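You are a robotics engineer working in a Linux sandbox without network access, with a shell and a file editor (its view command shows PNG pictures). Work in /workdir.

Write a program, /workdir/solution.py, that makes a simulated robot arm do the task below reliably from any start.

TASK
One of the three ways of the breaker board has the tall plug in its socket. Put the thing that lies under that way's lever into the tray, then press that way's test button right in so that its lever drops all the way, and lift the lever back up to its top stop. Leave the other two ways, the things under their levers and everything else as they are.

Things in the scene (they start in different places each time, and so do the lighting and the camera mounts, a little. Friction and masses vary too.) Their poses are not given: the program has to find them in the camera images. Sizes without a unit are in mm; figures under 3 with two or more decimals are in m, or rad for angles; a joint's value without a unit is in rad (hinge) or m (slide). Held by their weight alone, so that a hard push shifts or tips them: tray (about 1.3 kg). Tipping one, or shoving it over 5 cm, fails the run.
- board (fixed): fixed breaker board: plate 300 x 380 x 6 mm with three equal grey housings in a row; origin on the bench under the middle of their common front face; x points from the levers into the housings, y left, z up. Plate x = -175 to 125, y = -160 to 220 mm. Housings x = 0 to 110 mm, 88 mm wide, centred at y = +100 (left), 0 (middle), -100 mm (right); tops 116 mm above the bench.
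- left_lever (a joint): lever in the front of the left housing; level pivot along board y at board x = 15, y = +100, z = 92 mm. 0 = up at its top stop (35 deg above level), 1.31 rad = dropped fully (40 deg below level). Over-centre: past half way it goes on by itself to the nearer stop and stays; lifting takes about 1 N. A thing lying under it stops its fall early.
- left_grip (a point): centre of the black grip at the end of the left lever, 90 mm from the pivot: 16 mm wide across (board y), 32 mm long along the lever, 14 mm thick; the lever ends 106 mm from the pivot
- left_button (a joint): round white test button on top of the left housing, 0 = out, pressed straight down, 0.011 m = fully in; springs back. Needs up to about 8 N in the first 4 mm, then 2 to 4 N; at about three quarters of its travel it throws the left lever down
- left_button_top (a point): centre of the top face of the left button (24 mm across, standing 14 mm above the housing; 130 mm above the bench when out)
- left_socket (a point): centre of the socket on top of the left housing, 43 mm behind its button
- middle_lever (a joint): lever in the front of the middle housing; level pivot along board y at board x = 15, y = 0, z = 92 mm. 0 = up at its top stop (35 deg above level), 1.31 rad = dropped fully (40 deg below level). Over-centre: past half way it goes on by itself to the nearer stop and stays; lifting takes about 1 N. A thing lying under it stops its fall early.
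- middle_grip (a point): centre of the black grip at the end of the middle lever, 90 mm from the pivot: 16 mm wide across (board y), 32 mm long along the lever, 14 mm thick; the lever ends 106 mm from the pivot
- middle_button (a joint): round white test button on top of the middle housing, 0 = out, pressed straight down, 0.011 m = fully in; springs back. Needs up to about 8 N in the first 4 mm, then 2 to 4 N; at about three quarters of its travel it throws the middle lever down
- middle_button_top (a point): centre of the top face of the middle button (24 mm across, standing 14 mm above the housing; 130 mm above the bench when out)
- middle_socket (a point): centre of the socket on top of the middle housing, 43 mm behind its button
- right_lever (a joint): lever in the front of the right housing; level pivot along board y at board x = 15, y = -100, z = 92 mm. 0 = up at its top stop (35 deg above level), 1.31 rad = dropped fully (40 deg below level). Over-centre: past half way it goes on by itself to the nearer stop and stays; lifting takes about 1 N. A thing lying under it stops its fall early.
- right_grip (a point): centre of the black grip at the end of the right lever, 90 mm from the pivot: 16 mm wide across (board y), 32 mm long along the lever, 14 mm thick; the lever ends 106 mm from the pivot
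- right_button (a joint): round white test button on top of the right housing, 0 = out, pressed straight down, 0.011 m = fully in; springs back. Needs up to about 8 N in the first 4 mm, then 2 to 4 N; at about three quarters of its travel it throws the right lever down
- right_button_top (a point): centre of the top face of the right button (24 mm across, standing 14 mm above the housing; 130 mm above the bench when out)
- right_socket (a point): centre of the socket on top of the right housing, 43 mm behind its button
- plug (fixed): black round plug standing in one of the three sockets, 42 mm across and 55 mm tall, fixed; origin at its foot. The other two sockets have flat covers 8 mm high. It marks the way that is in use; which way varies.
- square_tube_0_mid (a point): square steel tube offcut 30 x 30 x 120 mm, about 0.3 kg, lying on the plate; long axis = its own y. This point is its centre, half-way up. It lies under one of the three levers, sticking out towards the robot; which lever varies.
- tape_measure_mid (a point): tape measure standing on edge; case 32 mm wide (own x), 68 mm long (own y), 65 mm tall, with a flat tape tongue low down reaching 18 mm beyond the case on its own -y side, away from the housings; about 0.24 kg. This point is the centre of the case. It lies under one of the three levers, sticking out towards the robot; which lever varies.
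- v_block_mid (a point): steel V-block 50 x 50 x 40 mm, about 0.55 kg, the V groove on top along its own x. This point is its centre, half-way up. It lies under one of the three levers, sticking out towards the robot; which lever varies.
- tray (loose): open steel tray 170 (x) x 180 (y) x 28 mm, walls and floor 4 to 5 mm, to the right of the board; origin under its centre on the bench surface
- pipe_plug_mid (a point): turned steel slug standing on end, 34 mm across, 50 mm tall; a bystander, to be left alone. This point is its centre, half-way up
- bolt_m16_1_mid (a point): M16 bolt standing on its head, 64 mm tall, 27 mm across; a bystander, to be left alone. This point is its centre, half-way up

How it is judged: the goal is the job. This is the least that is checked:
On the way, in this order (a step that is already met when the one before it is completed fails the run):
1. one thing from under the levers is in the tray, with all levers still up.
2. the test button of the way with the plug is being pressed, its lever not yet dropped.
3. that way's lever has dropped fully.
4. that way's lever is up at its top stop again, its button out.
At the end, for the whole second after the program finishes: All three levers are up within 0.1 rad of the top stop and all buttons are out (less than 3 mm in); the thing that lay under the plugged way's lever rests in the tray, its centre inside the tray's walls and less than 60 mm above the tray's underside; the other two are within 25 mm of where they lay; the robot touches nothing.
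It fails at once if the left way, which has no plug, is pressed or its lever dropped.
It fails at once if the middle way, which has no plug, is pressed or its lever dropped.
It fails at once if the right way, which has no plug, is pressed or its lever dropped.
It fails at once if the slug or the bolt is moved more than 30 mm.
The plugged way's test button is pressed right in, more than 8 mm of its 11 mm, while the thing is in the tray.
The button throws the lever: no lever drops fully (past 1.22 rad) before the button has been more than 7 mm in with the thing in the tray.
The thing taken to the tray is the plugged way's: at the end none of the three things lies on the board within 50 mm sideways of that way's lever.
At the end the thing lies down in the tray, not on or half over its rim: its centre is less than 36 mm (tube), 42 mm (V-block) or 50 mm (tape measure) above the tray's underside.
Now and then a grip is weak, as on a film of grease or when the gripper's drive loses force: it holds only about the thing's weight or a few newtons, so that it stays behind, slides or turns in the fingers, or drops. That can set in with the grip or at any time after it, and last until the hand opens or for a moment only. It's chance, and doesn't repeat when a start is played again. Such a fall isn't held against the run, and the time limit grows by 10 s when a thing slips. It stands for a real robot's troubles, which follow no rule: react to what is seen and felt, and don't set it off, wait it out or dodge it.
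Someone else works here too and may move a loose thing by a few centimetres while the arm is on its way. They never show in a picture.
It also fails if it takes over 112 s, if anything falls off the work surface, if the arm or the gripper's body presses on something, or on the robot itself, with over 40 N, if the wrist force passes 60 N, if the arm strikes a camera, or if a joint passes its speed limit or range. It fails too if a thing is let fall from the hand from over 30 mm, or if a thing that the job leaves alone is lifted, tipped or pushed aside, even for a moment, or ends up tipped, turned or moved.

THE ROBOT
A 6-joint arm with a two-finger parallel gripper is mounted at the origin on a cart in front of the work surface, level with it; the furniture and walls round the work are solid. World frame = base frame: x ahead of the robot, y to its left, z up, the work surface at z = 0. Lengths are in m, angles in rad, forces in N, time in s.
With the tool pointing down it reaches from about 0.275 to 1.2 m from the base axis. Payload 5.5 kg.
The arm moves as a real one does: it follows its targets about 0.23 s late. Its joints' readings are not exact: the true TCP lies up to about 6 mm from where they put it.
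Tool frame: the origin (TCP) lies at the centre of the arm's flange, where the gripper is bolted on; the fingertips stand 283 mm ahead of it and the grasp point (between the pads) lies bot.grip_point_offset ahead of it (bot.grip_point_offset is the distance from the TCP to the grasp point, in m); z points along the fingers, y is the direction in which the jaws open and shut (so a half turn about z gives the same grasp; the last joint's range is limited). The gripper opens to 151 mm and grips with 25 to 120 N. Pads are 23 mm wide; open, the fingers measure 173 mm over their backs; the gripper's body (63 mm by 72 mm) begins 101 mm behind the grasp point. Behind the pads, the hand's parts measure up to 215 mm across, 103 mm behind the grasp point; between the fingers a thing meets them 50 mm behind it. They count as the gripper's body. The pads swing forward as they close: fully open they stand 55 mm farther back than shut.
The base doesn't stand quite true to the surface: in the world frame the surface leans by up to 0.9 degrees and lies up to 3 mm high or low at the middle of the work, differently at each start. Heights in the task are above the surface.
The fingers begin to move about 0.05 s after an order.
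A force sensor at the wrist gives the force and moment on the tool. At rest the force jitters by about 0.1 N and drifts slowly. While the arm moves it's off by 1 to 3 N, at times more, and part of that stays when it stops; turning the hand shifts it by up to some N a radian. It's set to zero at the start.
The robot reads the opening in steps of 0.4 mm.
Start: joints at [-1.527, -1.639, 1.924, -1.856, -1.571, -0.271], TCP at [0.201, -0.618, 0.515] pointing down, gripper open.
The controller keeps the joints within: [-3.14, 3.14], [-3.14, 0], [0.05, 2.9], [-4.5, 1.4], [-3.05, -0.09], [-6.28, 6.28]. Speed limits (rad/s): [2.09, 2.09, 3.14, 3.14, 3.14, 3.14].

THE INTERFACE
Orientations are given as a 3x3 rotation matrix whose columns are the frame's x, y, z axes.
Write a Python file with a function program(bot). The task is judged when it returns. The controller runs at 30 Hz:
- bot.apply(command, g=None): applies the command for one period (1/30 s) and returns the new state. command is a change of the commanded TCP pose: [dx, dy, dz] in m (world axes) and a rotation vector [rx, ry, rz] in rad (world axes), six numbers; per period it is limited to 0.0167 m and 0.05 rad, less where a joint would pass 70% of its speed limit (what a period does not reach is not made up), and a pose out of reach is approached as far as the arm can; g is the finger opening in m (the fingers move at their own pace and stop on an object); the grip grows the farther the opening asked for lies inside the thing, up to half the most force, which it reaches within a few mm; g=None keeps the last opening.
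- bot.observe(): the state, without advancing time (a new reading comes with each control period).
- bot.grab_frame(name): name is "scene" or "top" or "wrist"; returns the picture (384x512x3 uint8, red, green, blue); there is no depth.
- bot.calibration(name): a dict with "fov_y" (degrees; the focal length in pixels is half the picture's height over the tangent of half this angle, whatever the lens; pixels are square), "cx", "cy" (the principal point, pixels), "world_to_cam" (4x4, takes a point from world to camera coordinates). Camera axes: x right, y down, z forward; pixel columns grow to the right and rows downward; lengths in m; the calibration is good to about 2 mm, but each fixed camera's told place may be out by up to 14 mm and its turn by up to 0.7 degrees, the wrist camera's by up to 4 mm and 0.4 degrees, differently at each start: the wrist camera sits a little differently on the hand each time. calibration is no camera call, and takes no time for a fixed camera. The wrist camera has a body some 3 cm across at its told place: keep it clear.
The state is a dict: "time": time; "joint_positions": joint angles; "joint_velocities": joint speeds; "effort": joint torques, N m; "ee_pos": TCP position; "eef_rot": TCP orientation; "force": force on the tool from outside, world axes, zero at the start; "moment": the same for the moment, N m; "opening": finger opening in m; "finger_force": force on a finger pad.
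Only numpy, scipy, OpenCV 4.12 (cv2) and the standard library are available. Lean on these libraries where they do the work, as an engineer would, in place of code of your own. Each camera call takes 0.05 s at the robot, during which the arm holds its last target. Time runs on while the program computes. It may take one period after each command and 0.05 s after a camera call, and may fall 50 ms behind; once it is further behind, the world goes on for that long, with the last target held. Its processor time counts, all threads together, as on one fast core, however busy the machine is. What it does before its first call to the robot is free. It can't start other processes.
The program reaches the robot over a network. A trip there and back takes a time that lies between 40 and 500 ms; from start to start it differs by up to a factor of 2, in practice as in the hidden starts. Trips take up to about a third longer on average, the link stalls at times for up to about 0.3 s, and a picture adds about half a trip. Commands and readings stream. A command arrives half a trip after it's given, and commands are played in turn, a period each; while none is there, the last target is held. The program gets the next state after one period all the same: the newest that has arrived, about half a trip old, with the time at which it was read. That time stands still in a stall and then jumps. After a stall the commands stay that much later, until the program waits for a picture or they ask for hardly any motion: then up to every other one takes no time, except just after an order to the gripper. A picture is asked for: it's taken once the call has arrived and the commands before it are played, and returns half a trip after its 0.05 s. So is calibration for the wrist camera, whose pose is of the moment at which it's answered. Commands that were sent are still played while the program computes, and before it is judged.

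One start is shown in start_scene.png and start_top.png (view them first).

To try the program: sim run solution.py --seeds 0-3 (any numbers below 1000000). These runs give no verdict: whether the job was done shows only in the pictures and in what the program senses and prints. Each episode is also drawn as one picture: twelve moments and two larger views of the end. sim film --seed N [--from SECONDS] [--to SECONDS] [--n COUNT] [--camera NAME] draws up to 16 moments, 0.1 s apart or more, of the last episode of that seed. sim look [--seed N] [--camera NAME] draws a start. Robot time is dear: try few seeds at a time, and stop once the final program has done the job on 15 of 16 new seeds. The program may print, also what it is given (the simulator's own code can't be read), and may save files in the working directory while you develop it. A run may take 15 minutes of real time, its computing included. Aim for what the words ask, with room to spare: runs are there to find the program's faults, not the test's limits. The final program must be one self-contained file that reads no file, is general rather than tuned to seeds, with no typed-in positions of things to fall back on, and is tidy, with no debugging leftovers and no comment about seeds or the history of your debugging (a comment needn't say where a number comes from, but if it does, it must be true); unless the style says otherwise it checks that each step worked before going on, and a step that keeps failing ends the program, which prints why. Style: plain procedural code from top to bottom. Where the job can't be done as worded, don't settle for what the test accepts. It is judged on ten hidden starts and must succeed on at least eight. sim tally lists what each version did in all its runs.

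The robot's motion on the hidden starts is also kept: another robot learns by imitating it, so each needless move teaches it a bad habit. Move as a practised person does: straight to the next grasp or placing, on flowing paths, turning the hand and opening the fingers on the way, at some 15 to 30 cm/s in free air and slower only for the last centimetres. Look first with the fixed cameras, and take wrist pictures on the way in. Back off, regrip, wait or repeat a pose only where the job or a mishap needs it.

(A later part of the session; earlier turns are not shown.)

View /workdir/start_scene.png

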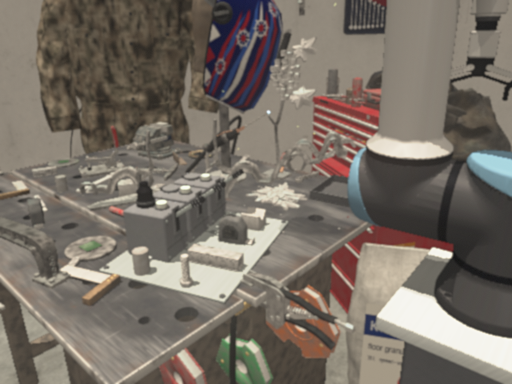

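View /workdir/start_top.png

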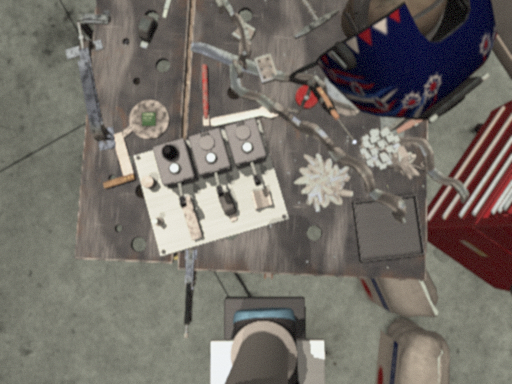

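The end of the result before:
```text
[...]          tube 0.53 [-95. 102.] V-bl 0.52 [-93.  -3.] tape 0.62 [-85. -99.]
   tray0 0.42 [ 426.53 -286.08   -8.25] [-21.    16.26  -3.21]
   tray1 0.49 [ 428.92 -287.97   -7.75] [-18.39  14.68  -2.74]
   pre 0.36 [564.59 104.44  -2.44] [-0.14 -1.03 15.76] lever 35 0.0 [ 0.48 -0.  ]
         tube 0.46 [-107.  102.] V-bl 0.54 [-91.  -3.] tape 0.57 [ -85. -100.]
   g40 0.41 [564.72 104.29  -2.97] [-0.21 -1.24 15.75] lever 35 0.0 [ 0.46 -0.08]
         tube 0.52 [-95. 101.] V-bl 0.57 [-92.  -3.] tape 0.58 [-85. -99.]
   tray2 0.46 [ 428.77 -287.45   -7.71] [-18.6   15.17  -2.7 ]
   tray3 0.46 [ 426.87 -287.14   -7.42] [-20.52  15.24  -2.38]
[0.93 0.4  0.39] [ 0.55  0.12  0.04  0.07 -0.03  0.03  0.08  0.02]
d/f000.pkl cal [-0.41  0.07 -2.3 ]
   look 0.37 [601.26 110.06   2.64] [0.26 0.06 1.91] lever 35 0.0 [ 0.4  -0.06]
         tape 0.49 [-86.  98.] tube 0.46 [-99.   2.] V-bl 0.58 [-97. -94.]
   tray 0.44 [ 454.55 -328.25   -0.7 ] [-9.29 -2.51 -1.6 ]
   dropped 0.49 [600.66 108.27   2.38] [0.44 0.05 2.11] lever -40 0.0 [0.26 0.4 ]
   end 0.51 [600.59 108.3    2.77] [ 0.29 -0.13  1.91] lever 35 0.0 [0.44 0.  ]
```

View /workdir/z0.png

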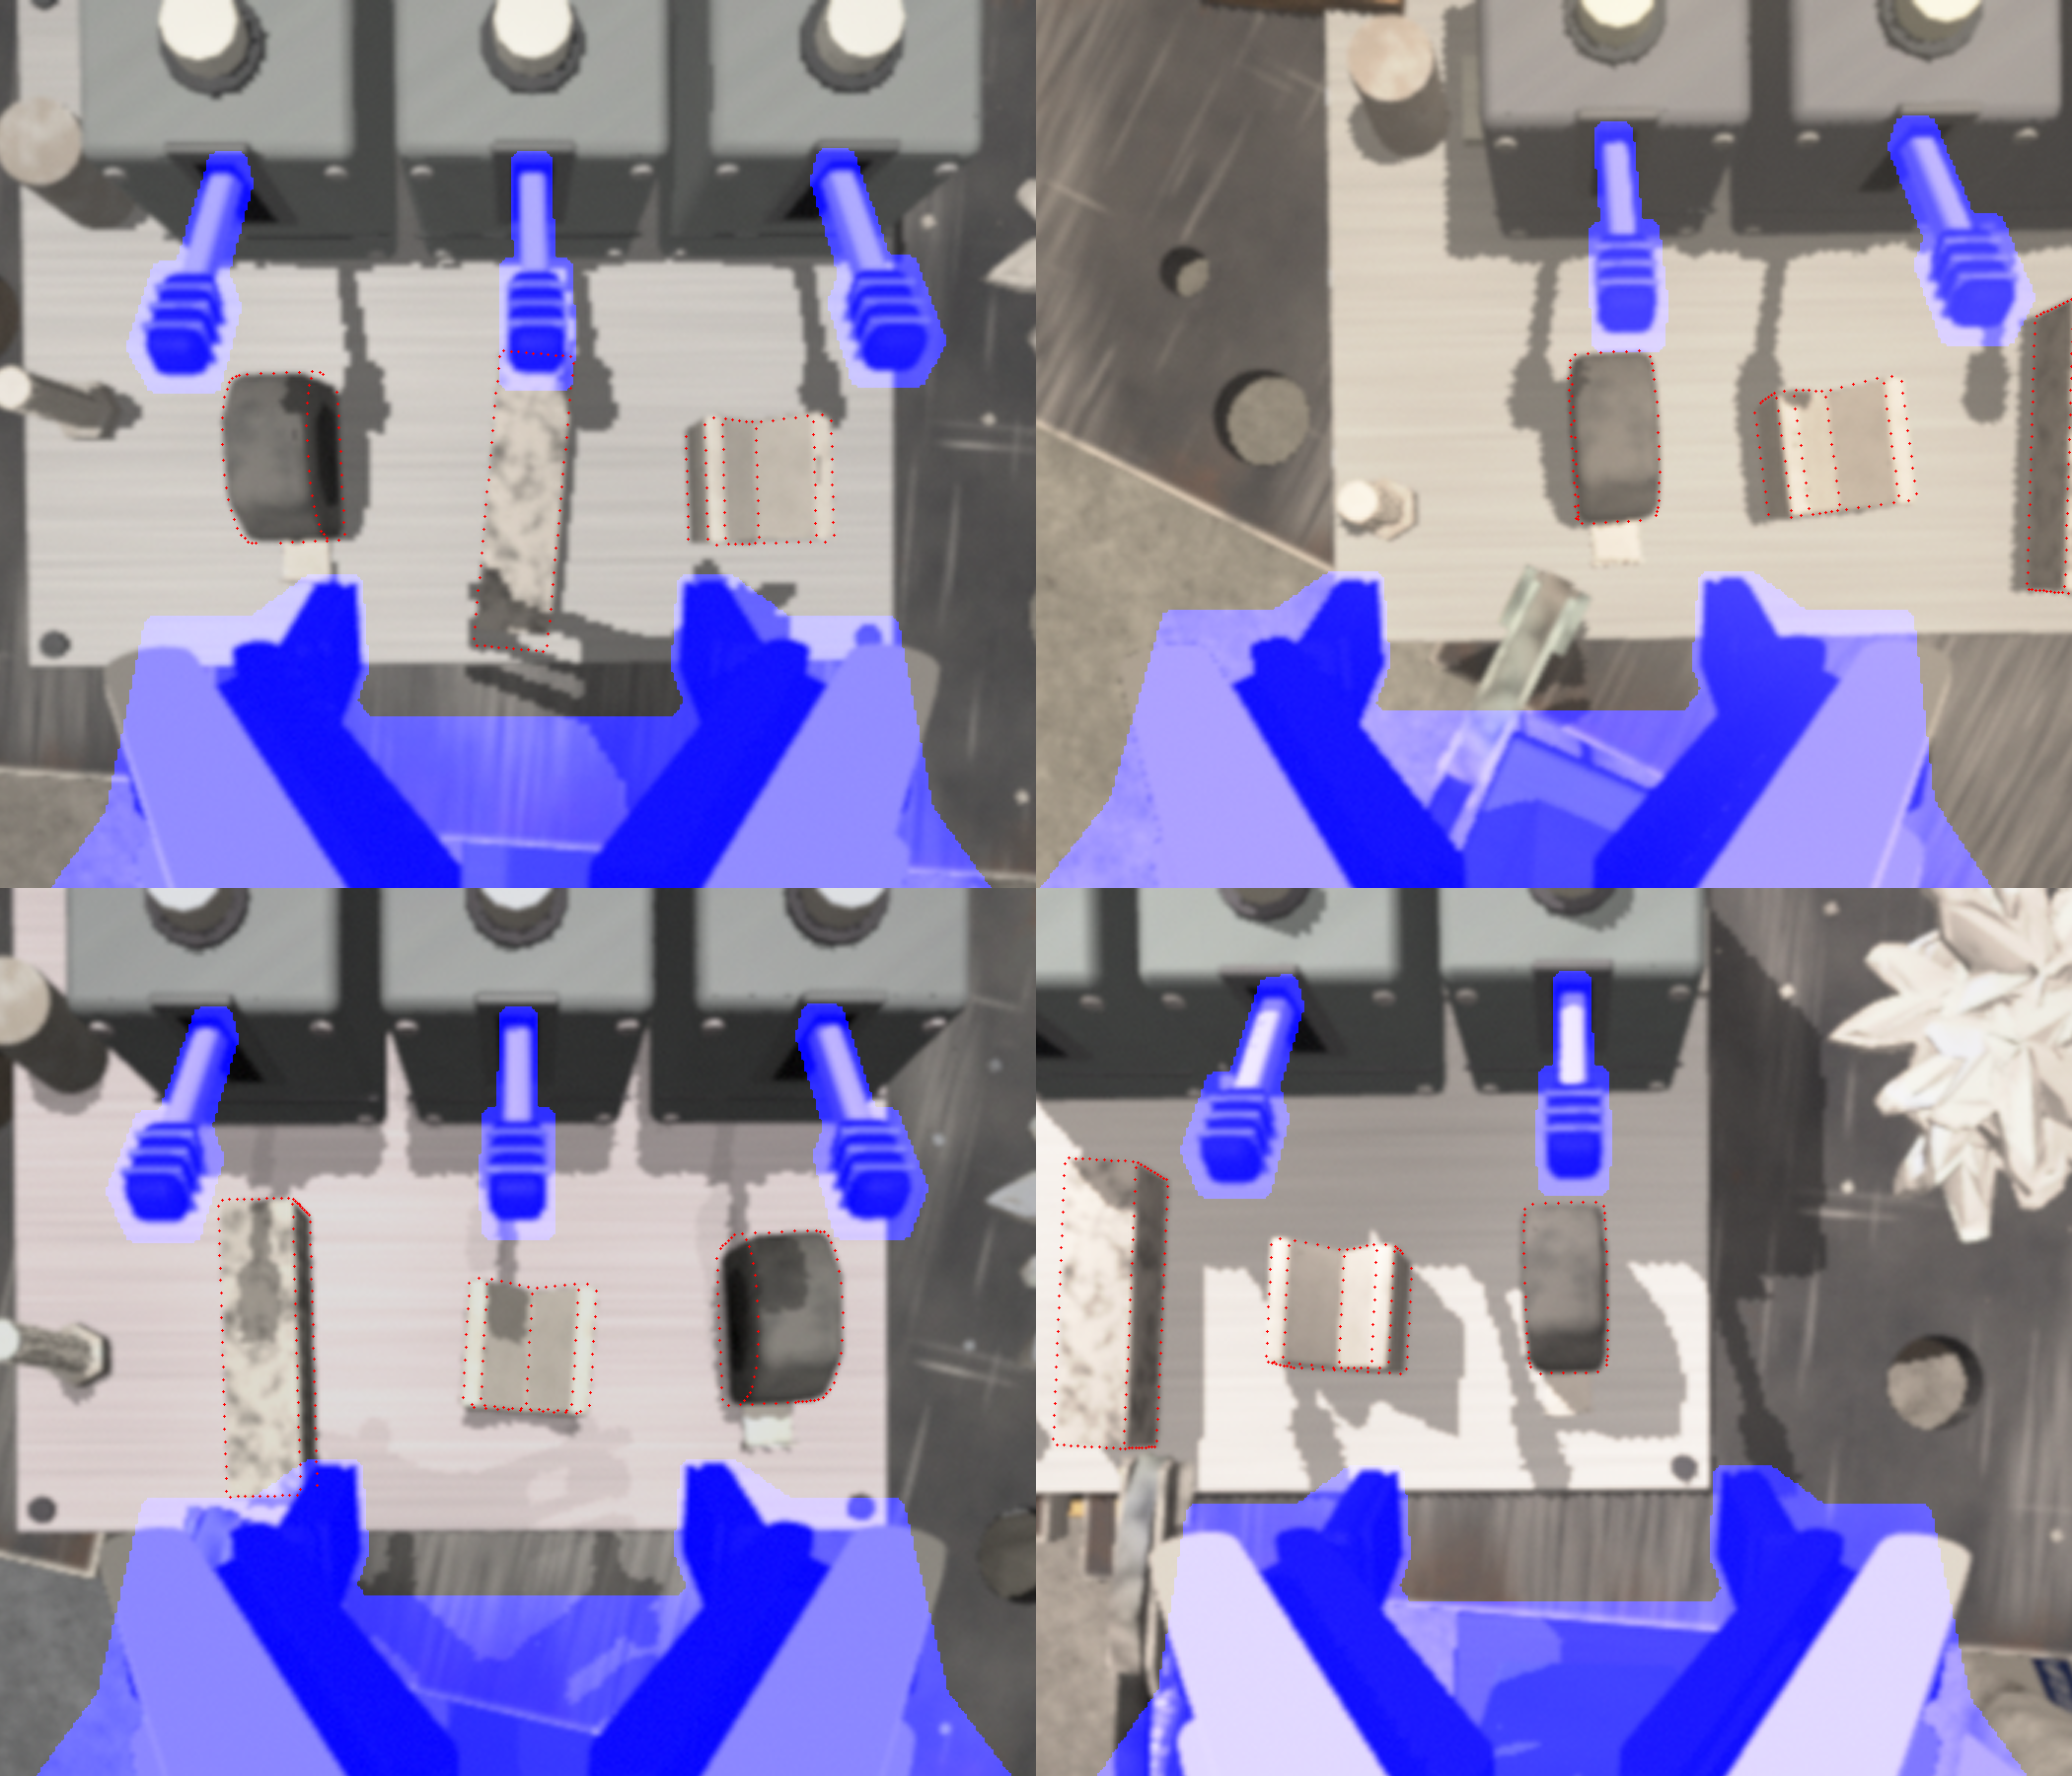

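```bash
cd /workdir; python3 - <<'E'
s=open('solution.py').read()
def rep(a,b):
    global s
    assert s.count(a)==1,a
    s=s.replace(a,b)
rep("""    link = [(0.018, gap + 0.005, tip - 0.04), (0.018, gap + 0.034, tip - 0.04), (0.02, 0.01, 0.16), (0.03, 0.045, 0.15)]
    body = [(0.03, 0, 0.17), (0.03, 0.045, 0.17), (0.03, 0, 0.11), (0.03, 0.045, 0.11)]""",
"""    link = [(0.013, gap + 0.003, tip - 0.04), (0.013, gap + 0.04, tip - 0.04), (0.013, 0.01, 0.16), (0.03, 0.04, 0.14)]
    body = [(0.03, 0, 0.135), (0.03, 0.035, 0.135), (0.03, 0, 0.11), (0.03, 0.035, 0.11)]""")
rep("return TIP_REACH - 0.08 + np.sqrt(0.08 ** 2 - opening ** 2 / 4)","return TIP_REACH - 0.08 + np.sqrt(0.08 ** 2 - opening ** 2 / 4) - 0.025 * opening")
rep('"""Flange to fingertips: the fingers swing back on 80 mm links as they open."""','"""Flange to fingertips, up to about 100 mm of opening: the fingers swing back as they open."""')
rep('''            "top_image": image, "board_to_top": lens["world_to_cam"] @ board}
''','''            "top_image": image, "board_to_top": lens["world_to_cam"] @ board}


def top_view(arm, job, image):
    """View of a top picture, with the camera placed so that it agrees with the board's known pose."""
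    return make_view(image, arm["bot"].calibration("top"), job["board_to_top"] @ np.linalg.inv(job["board"]))
''')
rep('''            job.update(name=name, rest=THINGS[name][0], thing=poses[i][j], origin=poses[i][j])
        else:
            job["others"].append((poses[i][j], THINGS[name][0]["size"]))
''','''            job.update(name=name, rest=THINGS[name][0], thing=poses[i][j], origin=poses[i][j])
        else:
            job["others"].append((poses[i][j], THINGS[name][0]["size"]))

    # The lever and shadows can hide the thing's ends. Unless it has been moved, the top view helps.
    top, model = top_view(arm, job, job["top_image"]), job["rest"]["model"]
    hide_levers(top, board)
    both = search([view, top], model, job["thing"], 0.028, 0.06, 0.002, 0.03)[1]
    if score_at(view, model, both) > score_at(view, model, job["thing"]) - 0.07:
        job["thing"] = both
''')
rep('''    lens, top_pose = bot.calibration("top"), job["board_to_top"] @ np.linalg.inv(board)
    top, before = (make_view(image, lens, top_pose) for image in (bot.grab_frame("top"), job["top_image"]))
''','''    top, before = top_view(arm, job, arm["bot"].grab_frame("top")), top_view(arm, job, job["top_image"])
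''')
rep('''    bot, board = arm["bot"], job["board"]
''','''    board = job["board"]
''')
rep('''    hide(view, arm["pos"] + at(frame(z=size[2] / 2 - held_at, yaw=yaw_of(job["tray"])), box_corners(size + 0.008)))
''','''    held = frame(*measured(arm), yaw_of(job["tray"])) @ frame(z=size[2] / 2 - held_at)
    score, seen = search([view], job["rest"]["model"], held, 0.024, 0, 0.003, 0.01)
    ahead = within(held, seen[:3, 3])[0] if score > FOUND_SCORE else 0.0
    hide(view, at(held @ frame(x=ahead), box_corners(size + 0.004)))
''')
rep("    # Find the tray again: it may have been moved.","    # See how far ahead of the pads the thing sits, and find the tray again: it may have been moved.")
rep('''    rot = hand(tray, tilt)
    legs = [(at(tray, spot + (0, 0, 0.035)), rot, NEAR), (at(tray, spot + (0, 0, 0.015)), rot, 0.1),
            (at(tray, spot), rot, 0.04)]
''','''    rot = hand(tray, tilt)
    legs = [(at(tray, spot + (-ahead, 0, up)), rot, speed) for up, speed in ((0.035, NEAR), (0.012, 0.1), (0, 0.04))]
''')
open('solution.py','w').write(s)
E
cat > wrap.py <<'E'

import pickle,glob,os,random
np.set_printoptions(suppress=True,linewidth=170,precision=1)
_prog=program; REC=dict(log=[],pics=[],marks=[]); FAULT=None
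class Spy:
    def __init__(s,b): s.b=b; s.grip_point_offset=b.grip_point_offset; s.cmd=np.zeros(3); s.tag=''; s.n=0; s.g=None; s.dropped=False
    def apply(s,c,g=None):
        if g is not None: s.g=g
        if FAULT: g=FAULT(s,g)
        st=s.b.apply(c,g); REC['log'].append((s.tag,np.array(c),g,st)); return st
    def observe(s): return s.b.observe()
    def calibration(s,n): return s.b.calibration(n)
    def grab_frame(s,n):
        im=s.b.grab_frame(n); REC['pics'].append(dict(name=n,tag=s.tag,im=im,s=s.b.observe())); return im
def _wrap(n):
    f=globals()[n]
    def g(*a,**k):
        SP.tag=n; t0=SP.observe()['time']; i=len(REC['log']); r=f(*a,**k); L=REC['log'][i:]
        F=np.array([l[3]['force'] for l in L]) if L else np.zeros((1,3))
        ex=''
        if n=='inspect_board':
            j=a[1]; REC['job']=dict(j); REC['f2c']=a[0]['flange_to_cam']; REC['lens']=a[0]['lens']
            ex=(j['name'],j['way'],(within(j['board'],j['thing'][:3,3])*1000).round().tolist(),(within(j['board'],j['origin'][:3,3])*1000).round().tolist())
        if n=='press_button':
            j=a[1]; H=np.array([within(j['board'],at(flange_pose(l[3]),(0,0,.2652)))[2] for l in L])*1000; k0=np.argmax((H<165)&(np.arange(len(H))>30)); P=F[:,2]-F[k0,2]
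            t=np.argmax((P>1.5)&(H<160)); ex='touch %.1f end %.1f hump %.1f'%(H[t],H[-1],P[t:t+12].max())
        print('%s %.1f-%.1f'%(n,t0,SP.observe()['time']),'' if isinstance(r,dict) else r,'dF %.0f'%np.linalg.norm(F-F[0],axis=1).max(),ex); return r
    globals()[n]=g
for _n in 'survey inspect_board pick place lies_in_tray find_again press_button look_at_lever'.split(): _wrap(_n)
_search=search
def search(views,model,T,reach,*a,**k):
    r=_search(views,model,T,reach,*a,**k)
    if SP.tag in('place','lies_in_tray','find_again'):
        print('   search',len(views),'%.2f'%r[0],within(T,r[1][:3,3])*1000,'%.0f'%np.degrees(yaw_of(r[1])-yaw_of(T)))
        REC['marks'].append((len(REC['pics'])-len(views),project(views[0],visible(views[0],model,r[1])[0]),r[0]))
    return r
def program(bot):
    global SP
    SP=Spy(bot); REC['top_c']=bot.calibration('top')
    try: _prog(SP)
    finally:
        k=len(glob.glob('d/r*.pkl')); print('rec',k); pickle.dump(REC,open('d/r%03d.pkl'%k,'wb'))
E
cat > go.sh <<'E'
cat solution.py wrap.py $2 > dev.py; sim run dev.py --seeds $1
E
cat > show.py <<'E'
import pickle,cv2,numpy as np,sys
L=[]
for k in sys.argv[1:]:
    d=pickle.load(open('d/r%03d.pkl'%int(k),'rb'));ims=[p['im'].copy() for p in d['pics']]
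    for i,px,s in d['marks']:
        for u in px.round().astype(int): cv2.circle(ims[i],tuple(map(int,u)),0,(255,0,0) if s>.3 else (0,255,255),-1)
    for im,p in zip(ims,d['pics']): cv2.putText(im,k+' '+p['tag'],(5,375),0,.6,(255,255,0),2)
    L+=[i[:,60:460] for i in ims[1:]]
L+=[L[0]*0]*(-len(L)%5)
cv2.imwrite('z0.png',np.vstack([np.hstack(L[i:i+5]) for i in range(0,len(L),5)])[...,::-1])
E
sh go.sh 0-2; python3 show.py 0 1 2
```

View /workdir/z0.png

```text
seed 0: ran (26.63 s, 0.77 s of it while the program computed)
  peaks (forces smoothed over 0.04 s; joint_speed as a share of its limit): {'wrist_N': 20.02, 'joint_speed': 0.45}
  printed:
    survey 0.1-0.9  dF 0 
    inspect_board 0.9-5.1 None dF 7 ('tube', 'middle', [-101.0, 2.0, 21.0], [-102.0, 2.0, 21.0])
    pick 5.1-7.1 True dF 8 
       search 1 0.55 [-0.8  0.   0. ] 0
       search 1 0.41 [-14.   -1.1  -0. ] -1
    place 7.1-11.9 True dF 14 
       search 1 0.75 [-1.5  0.8  0. ] 0
    lies_in_tray 11.9-13.4 True dF 2 
    press_button 13.4-17.8 True dF 15 touch 151.2 end 140.3 hump 13.4
    look_at_lever 17.8-19.6 (np.float64(-0.6981317007977318), np.float64(0.0)) dF 13 
    look_at_lever 23.6-25.2 (np.float64(0.6108652381980153), np.float64(0.0)) dF 2 
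    Done: the tube is in the tray and the middle way is tripped and reset.
    rec 0
seed 1: ran (27.68 s, 0.82 s of it while the program computed)
  peaks (forces smoothed over 0.04 s; joint_speed as a share of its limit): {'wrist_N': 30.62, 'joint_speed': 0.5}
  printed:
    survey 0.1-0.9  dF 0 
    inspect_board 0.9-5.4 None dF 7 ('tape measure', 'left', [-91.0, 99.0, 38.0], [-91.0, 99.0, 38.0])
    pick 5.4-7.4 True dF 5 
       search 1 0.37 [-1.5 -0.8  0. ] 1
       search 1 0.37 [-15. -13.   0.] -2
    place 7.4-12.5 True dF 9 
       search 1 0.56 [-1.5 -0.  -0. ] 1
    lies_in_tray 12.5-14.0 True dF 2 
    press_button 14.0-19.0 True dF 15 touch 148.6 end 138.5 hump 13.0
    look_at_lever 19.1-20.9 (np.float64(-0.6981317007977318), np.float64(0.0005)) dF 12 
    look_at_lever 24.9-26.2 (np.float64(0.6108652381980153), np.float64(0.001)) dF 2 
    Done: the tape measure is in the tray and the left way is tripped and reset.
    rec 1
seed 2: ran (33.03 s, 2.17 s of it while the program computed)
  peaks (forces smoothed over 0.04 s; joint_speed as a share of its limit): {'wrist_N': 36.21, 'joint_speed': 0.47}; upsets: ['tray was moved 19 mm at 15.7 s']
  printed:
    survey 0.1-0.8  dF 0 
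    inspect_board 0.8-4.9 None dF 3 ('V-block', 'middle', [-98.0, 5.0, 26.0], [-99.0, 5.0, 26.0])
    pick 4.9-6.9 True dF 32 
    place 6.9-7.8 False dF 20 
    The V-block is not safely in the tray: looking for it.
       search 2 0.42 [ 6.3 -6.2  0. ] -174
       search 2 0.36 [ 6.3 -6.1 -0. ] 95
       search 2 0.41 [ 6.2 -9.8  0. ] -84
       search 2 0.34 [ 6.2 -9.9  0. ] 95
       search 1 0.54 [ 0.7  0.8 -0. ] -175
       search 1 0.44 [-2.3  0.4 -0. ] -86
       search 1 0.49 [-0.  21.1  0. ] -86
       search 1 0.35 [-7.5 -7.5 -0. ] 4
    find_again 7.8-11.9 True dF 2 
    pick 11.9-13.9 True dF 12 
       search 1 0.46 [-0.8  0.   0. ] 1
       search 1 0.42 [ 2. -3. -0.] 0
    place 13.9-18.6 True dF 12 
       search 1 0.65 [1.5 3.7 0. ] 0
    lies_in_tray 18.6-20.2 True dF 2 
    press_button 20.2-24.3 True dF 15 touch 151.6 end 140.7 hump 13.8
    look_at_lever 24.4-26.2 (np.float64(-0.6981317007977318), np.float64(0.0)) dF 15 
    look_at_lever 30.1-31.6 (np.float64(0.6108652381980153), np.float64(-0.0005)) dF 1 
    Done: the V-block is in the tray and the middle way is tripped and reset.
    rec 2
seed 0 drawn, picture: /workdir/pics/film_26_0.png
seed 1 drawn, picture: /workdir/pics/film_26_1.png
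seed 2 drawn, picture: /workdir/pics/film_26_2.png
3 run
```

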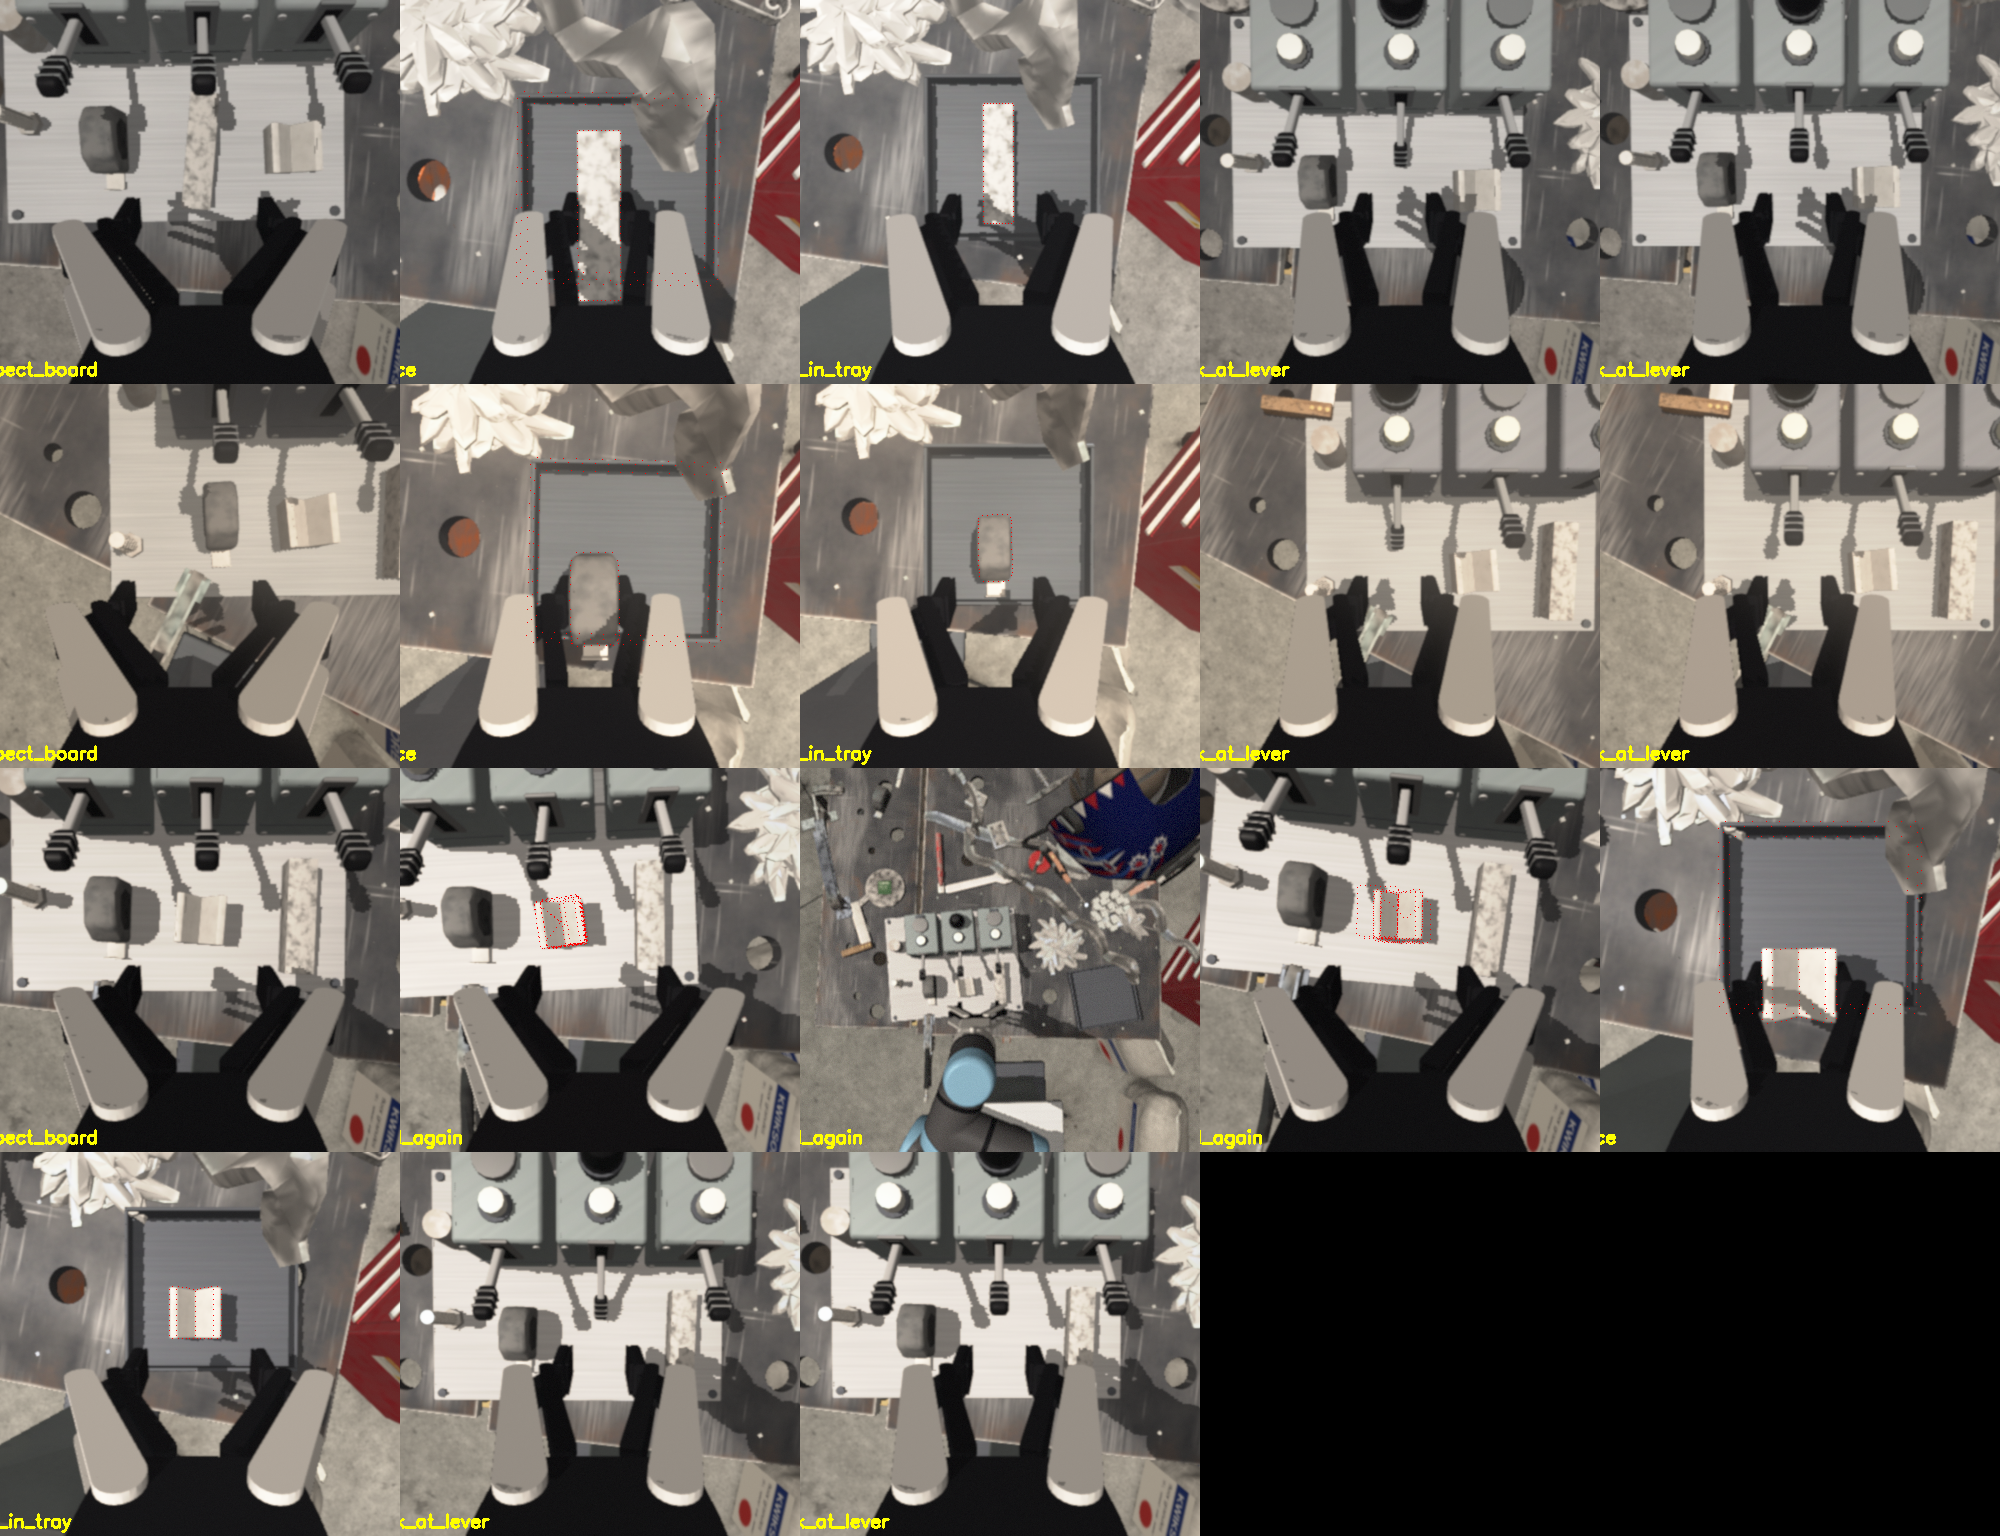

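```bash
cd /workdir; cat > lg.py <<'E'
import pickle,numpy as np,sys
from solution import *
np.set_printoptions(suppress=True,linewidth=170,precision=1,floatmode='fixed')
d=pickle.load(open('d/r%03d.pkl'%int(sys.argv[1]),'rb'));B=d['job']['board'];t0,t1=map(float,sys.argv[2:4]);n=int(sys.argv[4])
for i,(tag,c,g,s) in enumerate(d['log']):
    if t0<=s['time']<=t1 and i%n==0: print(tag[:6],'%.2f'%s['time'],within(B,at(flange_pose(s),(0,0,.2652)))*1000,'v%.0f'%(np.linalg.norm(c[:3])*3e4),s['force']@B[:3,:3],g and round(g*1000,1),round(s['opening']*1000,1),round(s['finger_force']))
E
python3 lg.py 2 5.9 8 2; echo; python3 lg.py 1 16.5 25.2 3
```

View /workdir/pics/film_26_2.png

```text
pick 5.94 [-116.5    5.6   81.4] v67 [-0.4  1.4  0.3] 84.0 84.2 0
pick 6.02 [-112.4    5.5   71.8] v57 [-0.3  1.7 -0.0] 84.0 84.2 0
pick 6.08 [-109.4    5.4   63.9] v46 [-0.7  1.5  0.1] 84.0 84.2 0
pick 6.14 [-107.2    5.3   57.7] v31 [-0.4  1.6 -0.1] 84.0 84.2 0
pick 6.22 [-104.9    5.2   50.8] v16 [-0.1  1.4 -0.0] 84.0 84.2 0
pick 6.28 [-103.2    5.1   45.7] v5 [-0.4  1.4 -0.1] 84.0 84.2 0
pick 6.33 [-102.1    5.1   42.4] v0 [-0.1  1.7 -0.2] 84.0 84.2 0
pick 6.41 [-100.9    5.0   38.3] v0 [-0.5  1.4 -0.2] None 84.2 0
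pick 6.48 [-99.9   5.0  35.4] v0 [-0.4  1.7  0.2] 38.0 84.2 0
pick 6.54 [-99.4   4.9  33.9] v0 [-0.0  1.4  0.2] 38.0 84.2 0
pick 6.62 [-99.0   4.9  32.6] v0 [-0.5  1.4  0.1] 38.0 84.2 0
pick 6.67 [-98.8   4.9  32.0] v0 [-0.3  1.7 -0.1] 38.0 80.2 0
pick 6.74 [-98.6   4.9  31.6] v0 [-0.1  1.6  0.2] 38.0 69.8 0
pick 6.81 [-98.6   4.9  31.3] v0 [-0.0  1.4  0.3] 38.0 59.1 0
pick 6.88 [-98.5   4.8  31.3] v0 [-12.0   6.5  30.1] 38.0 49.1 35
place 6.95 [-98.0   4.8  31.6] v1 [-3.4  1.6  9.0] None 48.3 65
place 7.01 [-97.9   4.8  31.6] v11 [-2.9  1.8  8.9] None 48.3 65
place 7.08 [-97.9   4.8  31.6] v37 [-1.0  1.7  6.1] None 48.3 65
place 7.14 [-97.9   4.8  31.6] v75 [ 2.0  1.6 -0.6] None 48.7 51
place 7.21 [-98.1   4.8  31.4] v112 [0.9 1.3 1.7] None 49.1 32
place 7.28 [-98.3   4.9  31.5] v134 [ 0.4  1.3 -1.3] None 49.1 31
place 7.35 [-98.7   4.9  32.4] v134 [-0.5  1.5 -2.5] None 49.1 30
place 7.42 [-98.8   4.9  34.7] v129 [-0.2  0.9 -2.7] None 49.1 28
place 7.48 [-98.8   4.9  38.8] v129 [-0.3  0.7 -2.5] None 49.1 25
place 7.55 [-99.0   4.8  44.6] v136 [ 0.1  0.7 -1.6] None 49.1 22
place 7.62 [-99.8   4.8  51.5] v166 [ 0.5  0.8 -1.2] None 48.7 24
place 7.67 [-101.4    4.8   57.8] v216 [ 0.8  2.1 -1.3] None 47.9 30
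place 7.74 [-104.5    4.3   64.9] v258 [ 1.1 20.4  6.1] None 42.7 4
find_a 7.81 [-109.0    2.4   71.2] v1 [-0.5  2.3  0.9] None 37.9 0
find_a 7.88 [-114.8   -2.3   76.8] v11 [-0.8  2.3  1.0] None 37.9 0
find_a 7.95 [-120.0   -9.7   80.3] v37 [-1.1  2.9  0.8] None 37.9 0

press_ 16.52 [-31.7 -50.8 202.5] v266 [1.9 5.0 0.4] 0.0 -0.0 0
press_ 16.60 [-23.6 -29.9 202.2] v228 [2.5 4.9 0.2] 0.0 0.0 0
press_ 16.71 [-13.2  -2.6 201.8] v158 [2.6 5.1 0.3] 0.0 0.0 0
press_ 16.82 [ -2.7  24.5 201.4] v123 [2.8 5.7 0.1] 0.0 0.0 0
press_ 16.92 [  6.8  48.7 200.5] v104 [3.4 5.2 1.4] 0.0 -0.0 0
press_ 17.01 [ 14.9  67.9 198.1] v77 [3.1 5.9 1.4] 0.0 -0.0 0
press_ 17.11 [ 22.4  83.1 192.6] v47 [3.0 6.4 1.1] 0.0 -0.0 0
press_ 17.21 [ 28.1  91.9 184.4] v17 [3.0 6.5 0.2] 0.0 -0.0 0
press_ 17.31 [ 31.6  96.3 175.4] v2 [ 3.3  5.4 -0.3] 0.0 0.0 0
press_ 17.42 [ 33.5  98.5 166.9] v20 [ 2.7  5.4 -0.1] None 0.0 0
press_ 17.51 [ 34.3  99.3 161.6] v20 [ 2.8  5.2 -0.4] None 0.0 0
press_ 17.62 [ 34.6  99.7 157.7] v20 [2.7 5.5 0.3] None 0.0 0
press_ 17.71 [ 34.8  99.9 155.6] v20 [2.9 5.5 0.3] None -0.0 0
press_ 17.82 [ 35.0  99.9 153.3] v20 [2.7 5.4 0.3] None 0.0 0
press_ 17.90 [ 35.0 100.0 151.6] v10 [3.0 5.4 0.5] None 0.0 0
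press_ 18.01 [ 35.0 100.0 149.4] v2 [2.4 5.4 1.5] None 0.0 0
press_ 18.11 [ 35.2  99.9 147.7] v20 [-2.2  6.2 10.8] None 0.0 5
press_ 18.22 [ 35.2  99.9 146.0] v20 [-0.4  5.8  6.6] None 0.0 3
press_ 18.30 [ 35.1 100.0 144.9] v2 [0.7 5.8 4.9] None 0.0 2
press_ 18.41 [ 35.1 100.0 143.5] v3 [0.6 5.5 4.5] None 0.0 2
press_ 18.51 [ 35.1 100.0 141.9] v2 [1.1 5.8 3.3] None 0.0 1
press_ 18.62 [ 35.1 100.0 140.5] v2 [2.0 5.8 2.9] None 0.0 1
press_ 18.72 [ 35.1 100.0 139.7] v2 [1.7 5.6 3.2] None 0.0 1
press_ 18.80 [ 35.1 100.0 139.2] v2 [1.5 5.5 3.2] None 0.0 1
press_ 18.92 [ 35.1 100.0 138.8] v2 [1.3 5.5 3.4] None 0.0 1
press_ 19.01 [ 35.1 100.0 138.6] v2 [-0.4  5.6  6.6] None 0.0 3
look_a 19.12 [ 35.1  99.9 138.4] v1 [-2.7  6.1 10.0] None 0.0 5
look_a 19.22 [ 35.2 100.0 138.3] v32 [-4.8  6.1 13.5] None 0.0 6
look_a 19.30 [ 35.2 100.0 138.4] v98 [-4.9  6.4 13.2] None 0.0 7
look_a 19.42 [ 35.1 100.0 139.3] v143 [1.2 5.5 2.9] None 0.0 1
look_a 19.52 [ 35.0 100.0 141.3] v164 [2.4 5.5 2.2] 40.0 0.0 1
look_a 19.62 [ 34.7 100.0 146.2] v238 [3.9 5.5 1.2] 40.0 0.0 1
look_a 19.72 [ 33.4 100.0 154.8] v325 [ 2.8  5.4 -0.0] 40.0 11.6 0
look_a 19.81 [ 29.6  99.9 165.1] v383 [4.2 4.4 0.4] 40.0 26.3 0
look_a 19.91 [ 19.5  99.8 176.6] v398 [4.6 5.4 0.9] 40.0 39.9 0
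look_a 20.01 [  2.5  99.5 186.0] v340 [3.9 5.3 1.3] 40.0 39.9 0
look_a 20.12 [-21.6  99.2 192.1] v178 [3.2 6.0 1.3] 40.0 39.9 0
look_a 20.21 [-44.7  99.0 194.1] v34 [2.9 6.1 1.5] 40.0 39.9 0
look_a 20.32 [-71.7  98.9 194.3] v0 [1.0 5.0 0.8] None 39.9 0
look_a 20.42 [-91.6  99.2 193.2] v0 [0.7 5.4 0.4] None 39.9 0
look_a 20.52 [-103.9   99.5  191.8] v0 [0.7 5.5 1.2] None 39.9 0
look_a 20.61 [-109.7   99.7  191.1] v0 [0.8 4.9 0.8] None 39.9 0
look_a 21.00 [-114.8  100.0  190.0] v15 [2.0 5.3 1.1] None 39.9 0
look_a 21.10 [-114.9  100.0  190.0] v74 [2.0 5.2 1.1] None 39.9 0
look_a 21.20 [-114.9  100.0  190.0] v150 [2.1 5.3 1.2] None 39.9 0
look_a 21.30 [-114.6  100.0  189.3] v194 [1.9 5.3 1.6] None 39.9 0
look_a 21.41 [-113.1   99.8  185.7] v200 [1.6 5.0 2.1] None 39.9 0
look_a 21.51 [-109.7   99.6  177.5] v200 [1.3 5.4 1.4] None 39.9 0
look_a 21.61 [-104.5   99.3  164.6] v200 [1.1 5.2 1.8] None 39.9 0
look_a 21.71 [-98.5  99.0 149.2] v186 [1.7 5.4 2.2] None 39.9 0
look_a 21.80 [-92.4  98.7 133.7] v142 [2.1 5.5 1.9] None 39.9 0
look_a 21.90 [-85.5  98.4 116.0] v90 [1.0 5.1 1.5] None 39.9 0
look_a 22.01 [-78.2  98.2  96.8] v63 [2.3 5.4 0.5] None 39.9 0
look_a 22.09 [-73.2  98.1  83.3] v60 [2.6 5.4 0.7] None 39.9 0
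look_a 22.21 [-67.9  98.0  67.9] v54 [2.5 5.1 0.5] None 39.9 0
look_a 22.31 [-64.6  98.1  58.3] v35 [2.3 5.0 0.6] None 39.9 0
look_a 22.41 [-62.0  98.1  50.7] v13 [1.9 5.2 0.8] None 39.9 0
look_a 22.49 [-60.3  98.1  45.4] v1 [1.8 5.0 1.5] None 39.9 0
look_a 22.61 [-58.4  98.2  39.5] v0 [2.2 5.3 1.1] None 39.9 0
look_a 22.71 [-57.4  98.2  36.2] v0 [2.0 5.1 0.8] 14.8 39.9 0
look_a 22.80 [-56.8  98.2  34.6] v0 [2.0 5.4 1.1] 14.8 39.9 0
look_a 22.90 [-56.5  98.2  33.6] v0 [2.3 5.3 1.2] 14.8 28.3 0
look_a 23.01 [-56.3  98.8  33.2] v0 [-11.4  14.6  20.7] 14.8 15.6 17
look_a 23.09 [-56.3  98.8  33.2] v22 [-13.6  14.9  22.7] None 15.6 18
look_a 23.20 [-56.2  98.8  33.1] v78 [-15.1  15.0  24.7] None 15.6 19
look_a 23.30 [-56.2  98.8  33.2] v100 [-13.8  15.0  23.2] None 15.6 18
look_a 23.40 [-56.8  98.8  33.7] v100 [ 5.4 12.2  0.4] None 15.2 16
look_a 23.50 [-58.8  98.8  36.4] v100 [ 5.7 11.9 -1.2] None 15.2 16
look_a 23.60 [-62.4  98.8  41.6] v100 [ 4.3 11.5 -1.5] None 15.2 16
look_a 23.70 [-66.4  98.8  48.7] v100 [ 3.1 11.6 -2.4] None 15.2 16
look_a 23.81 [-70.5  98.7  57.6] v100 [ 1.5 10.6 -2.4] None 15.2 16
look_a 23.91 [-73.5  98.7  66.6] v100 [ 0.5 11.1 -2.3] None 15.2 16
look_a 24.01 [-75.5  98.7  76.0] v100 [-0.1 11.1 -2.0] None 15.2 16
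look_a 24.11 [-76.5  98.6  85.7] v100 [-1.5 10.4 -1.7] None 15.2 16
look_a 24.20 [-76.5  98.7  94.6] v94 [-2.8 10.1 -0.8] None 15.2 16
look_a 24.30 [-75.5  98.6 104.4] v48 [-4.1  9.0 -0.3] None 15.2 16
look_a 24.40 [-73.4  98.6 113.9] v5 [-6.1  9.0  0.3] None 15.2 17
look_a 24.51 [-70.1  98.5 123.7] v0 [-5.8  8.7  1.7] None 15.2 17
look_a 24.60 [-67.1  98.4 130.6] v0 [-2.7  9.0  1.1] None 15.2 17
look_a 24.71 [-64.7  98.4 135.6] v0 [ 4.2  8.7 -2.2] 40.0 15.2 16
look_a 24.81 [-63.6  98.4 137.8] v0 [ 8.4  7.9 -4.5] 40.0 15.2 16
look_a 24.89 [-63.2  98.2 138.8] v0 [1.8 5.0 1.2] 40.0 20.3 0
look_a 25.00 [-63.0  98.1 139.4] v16 [2.0 5.0 1.1] None 37.5 0
look_a 25.10 [-62.9  98.1 139.6] v75 [2.1 5.2 1.0] None 39.9 0
```

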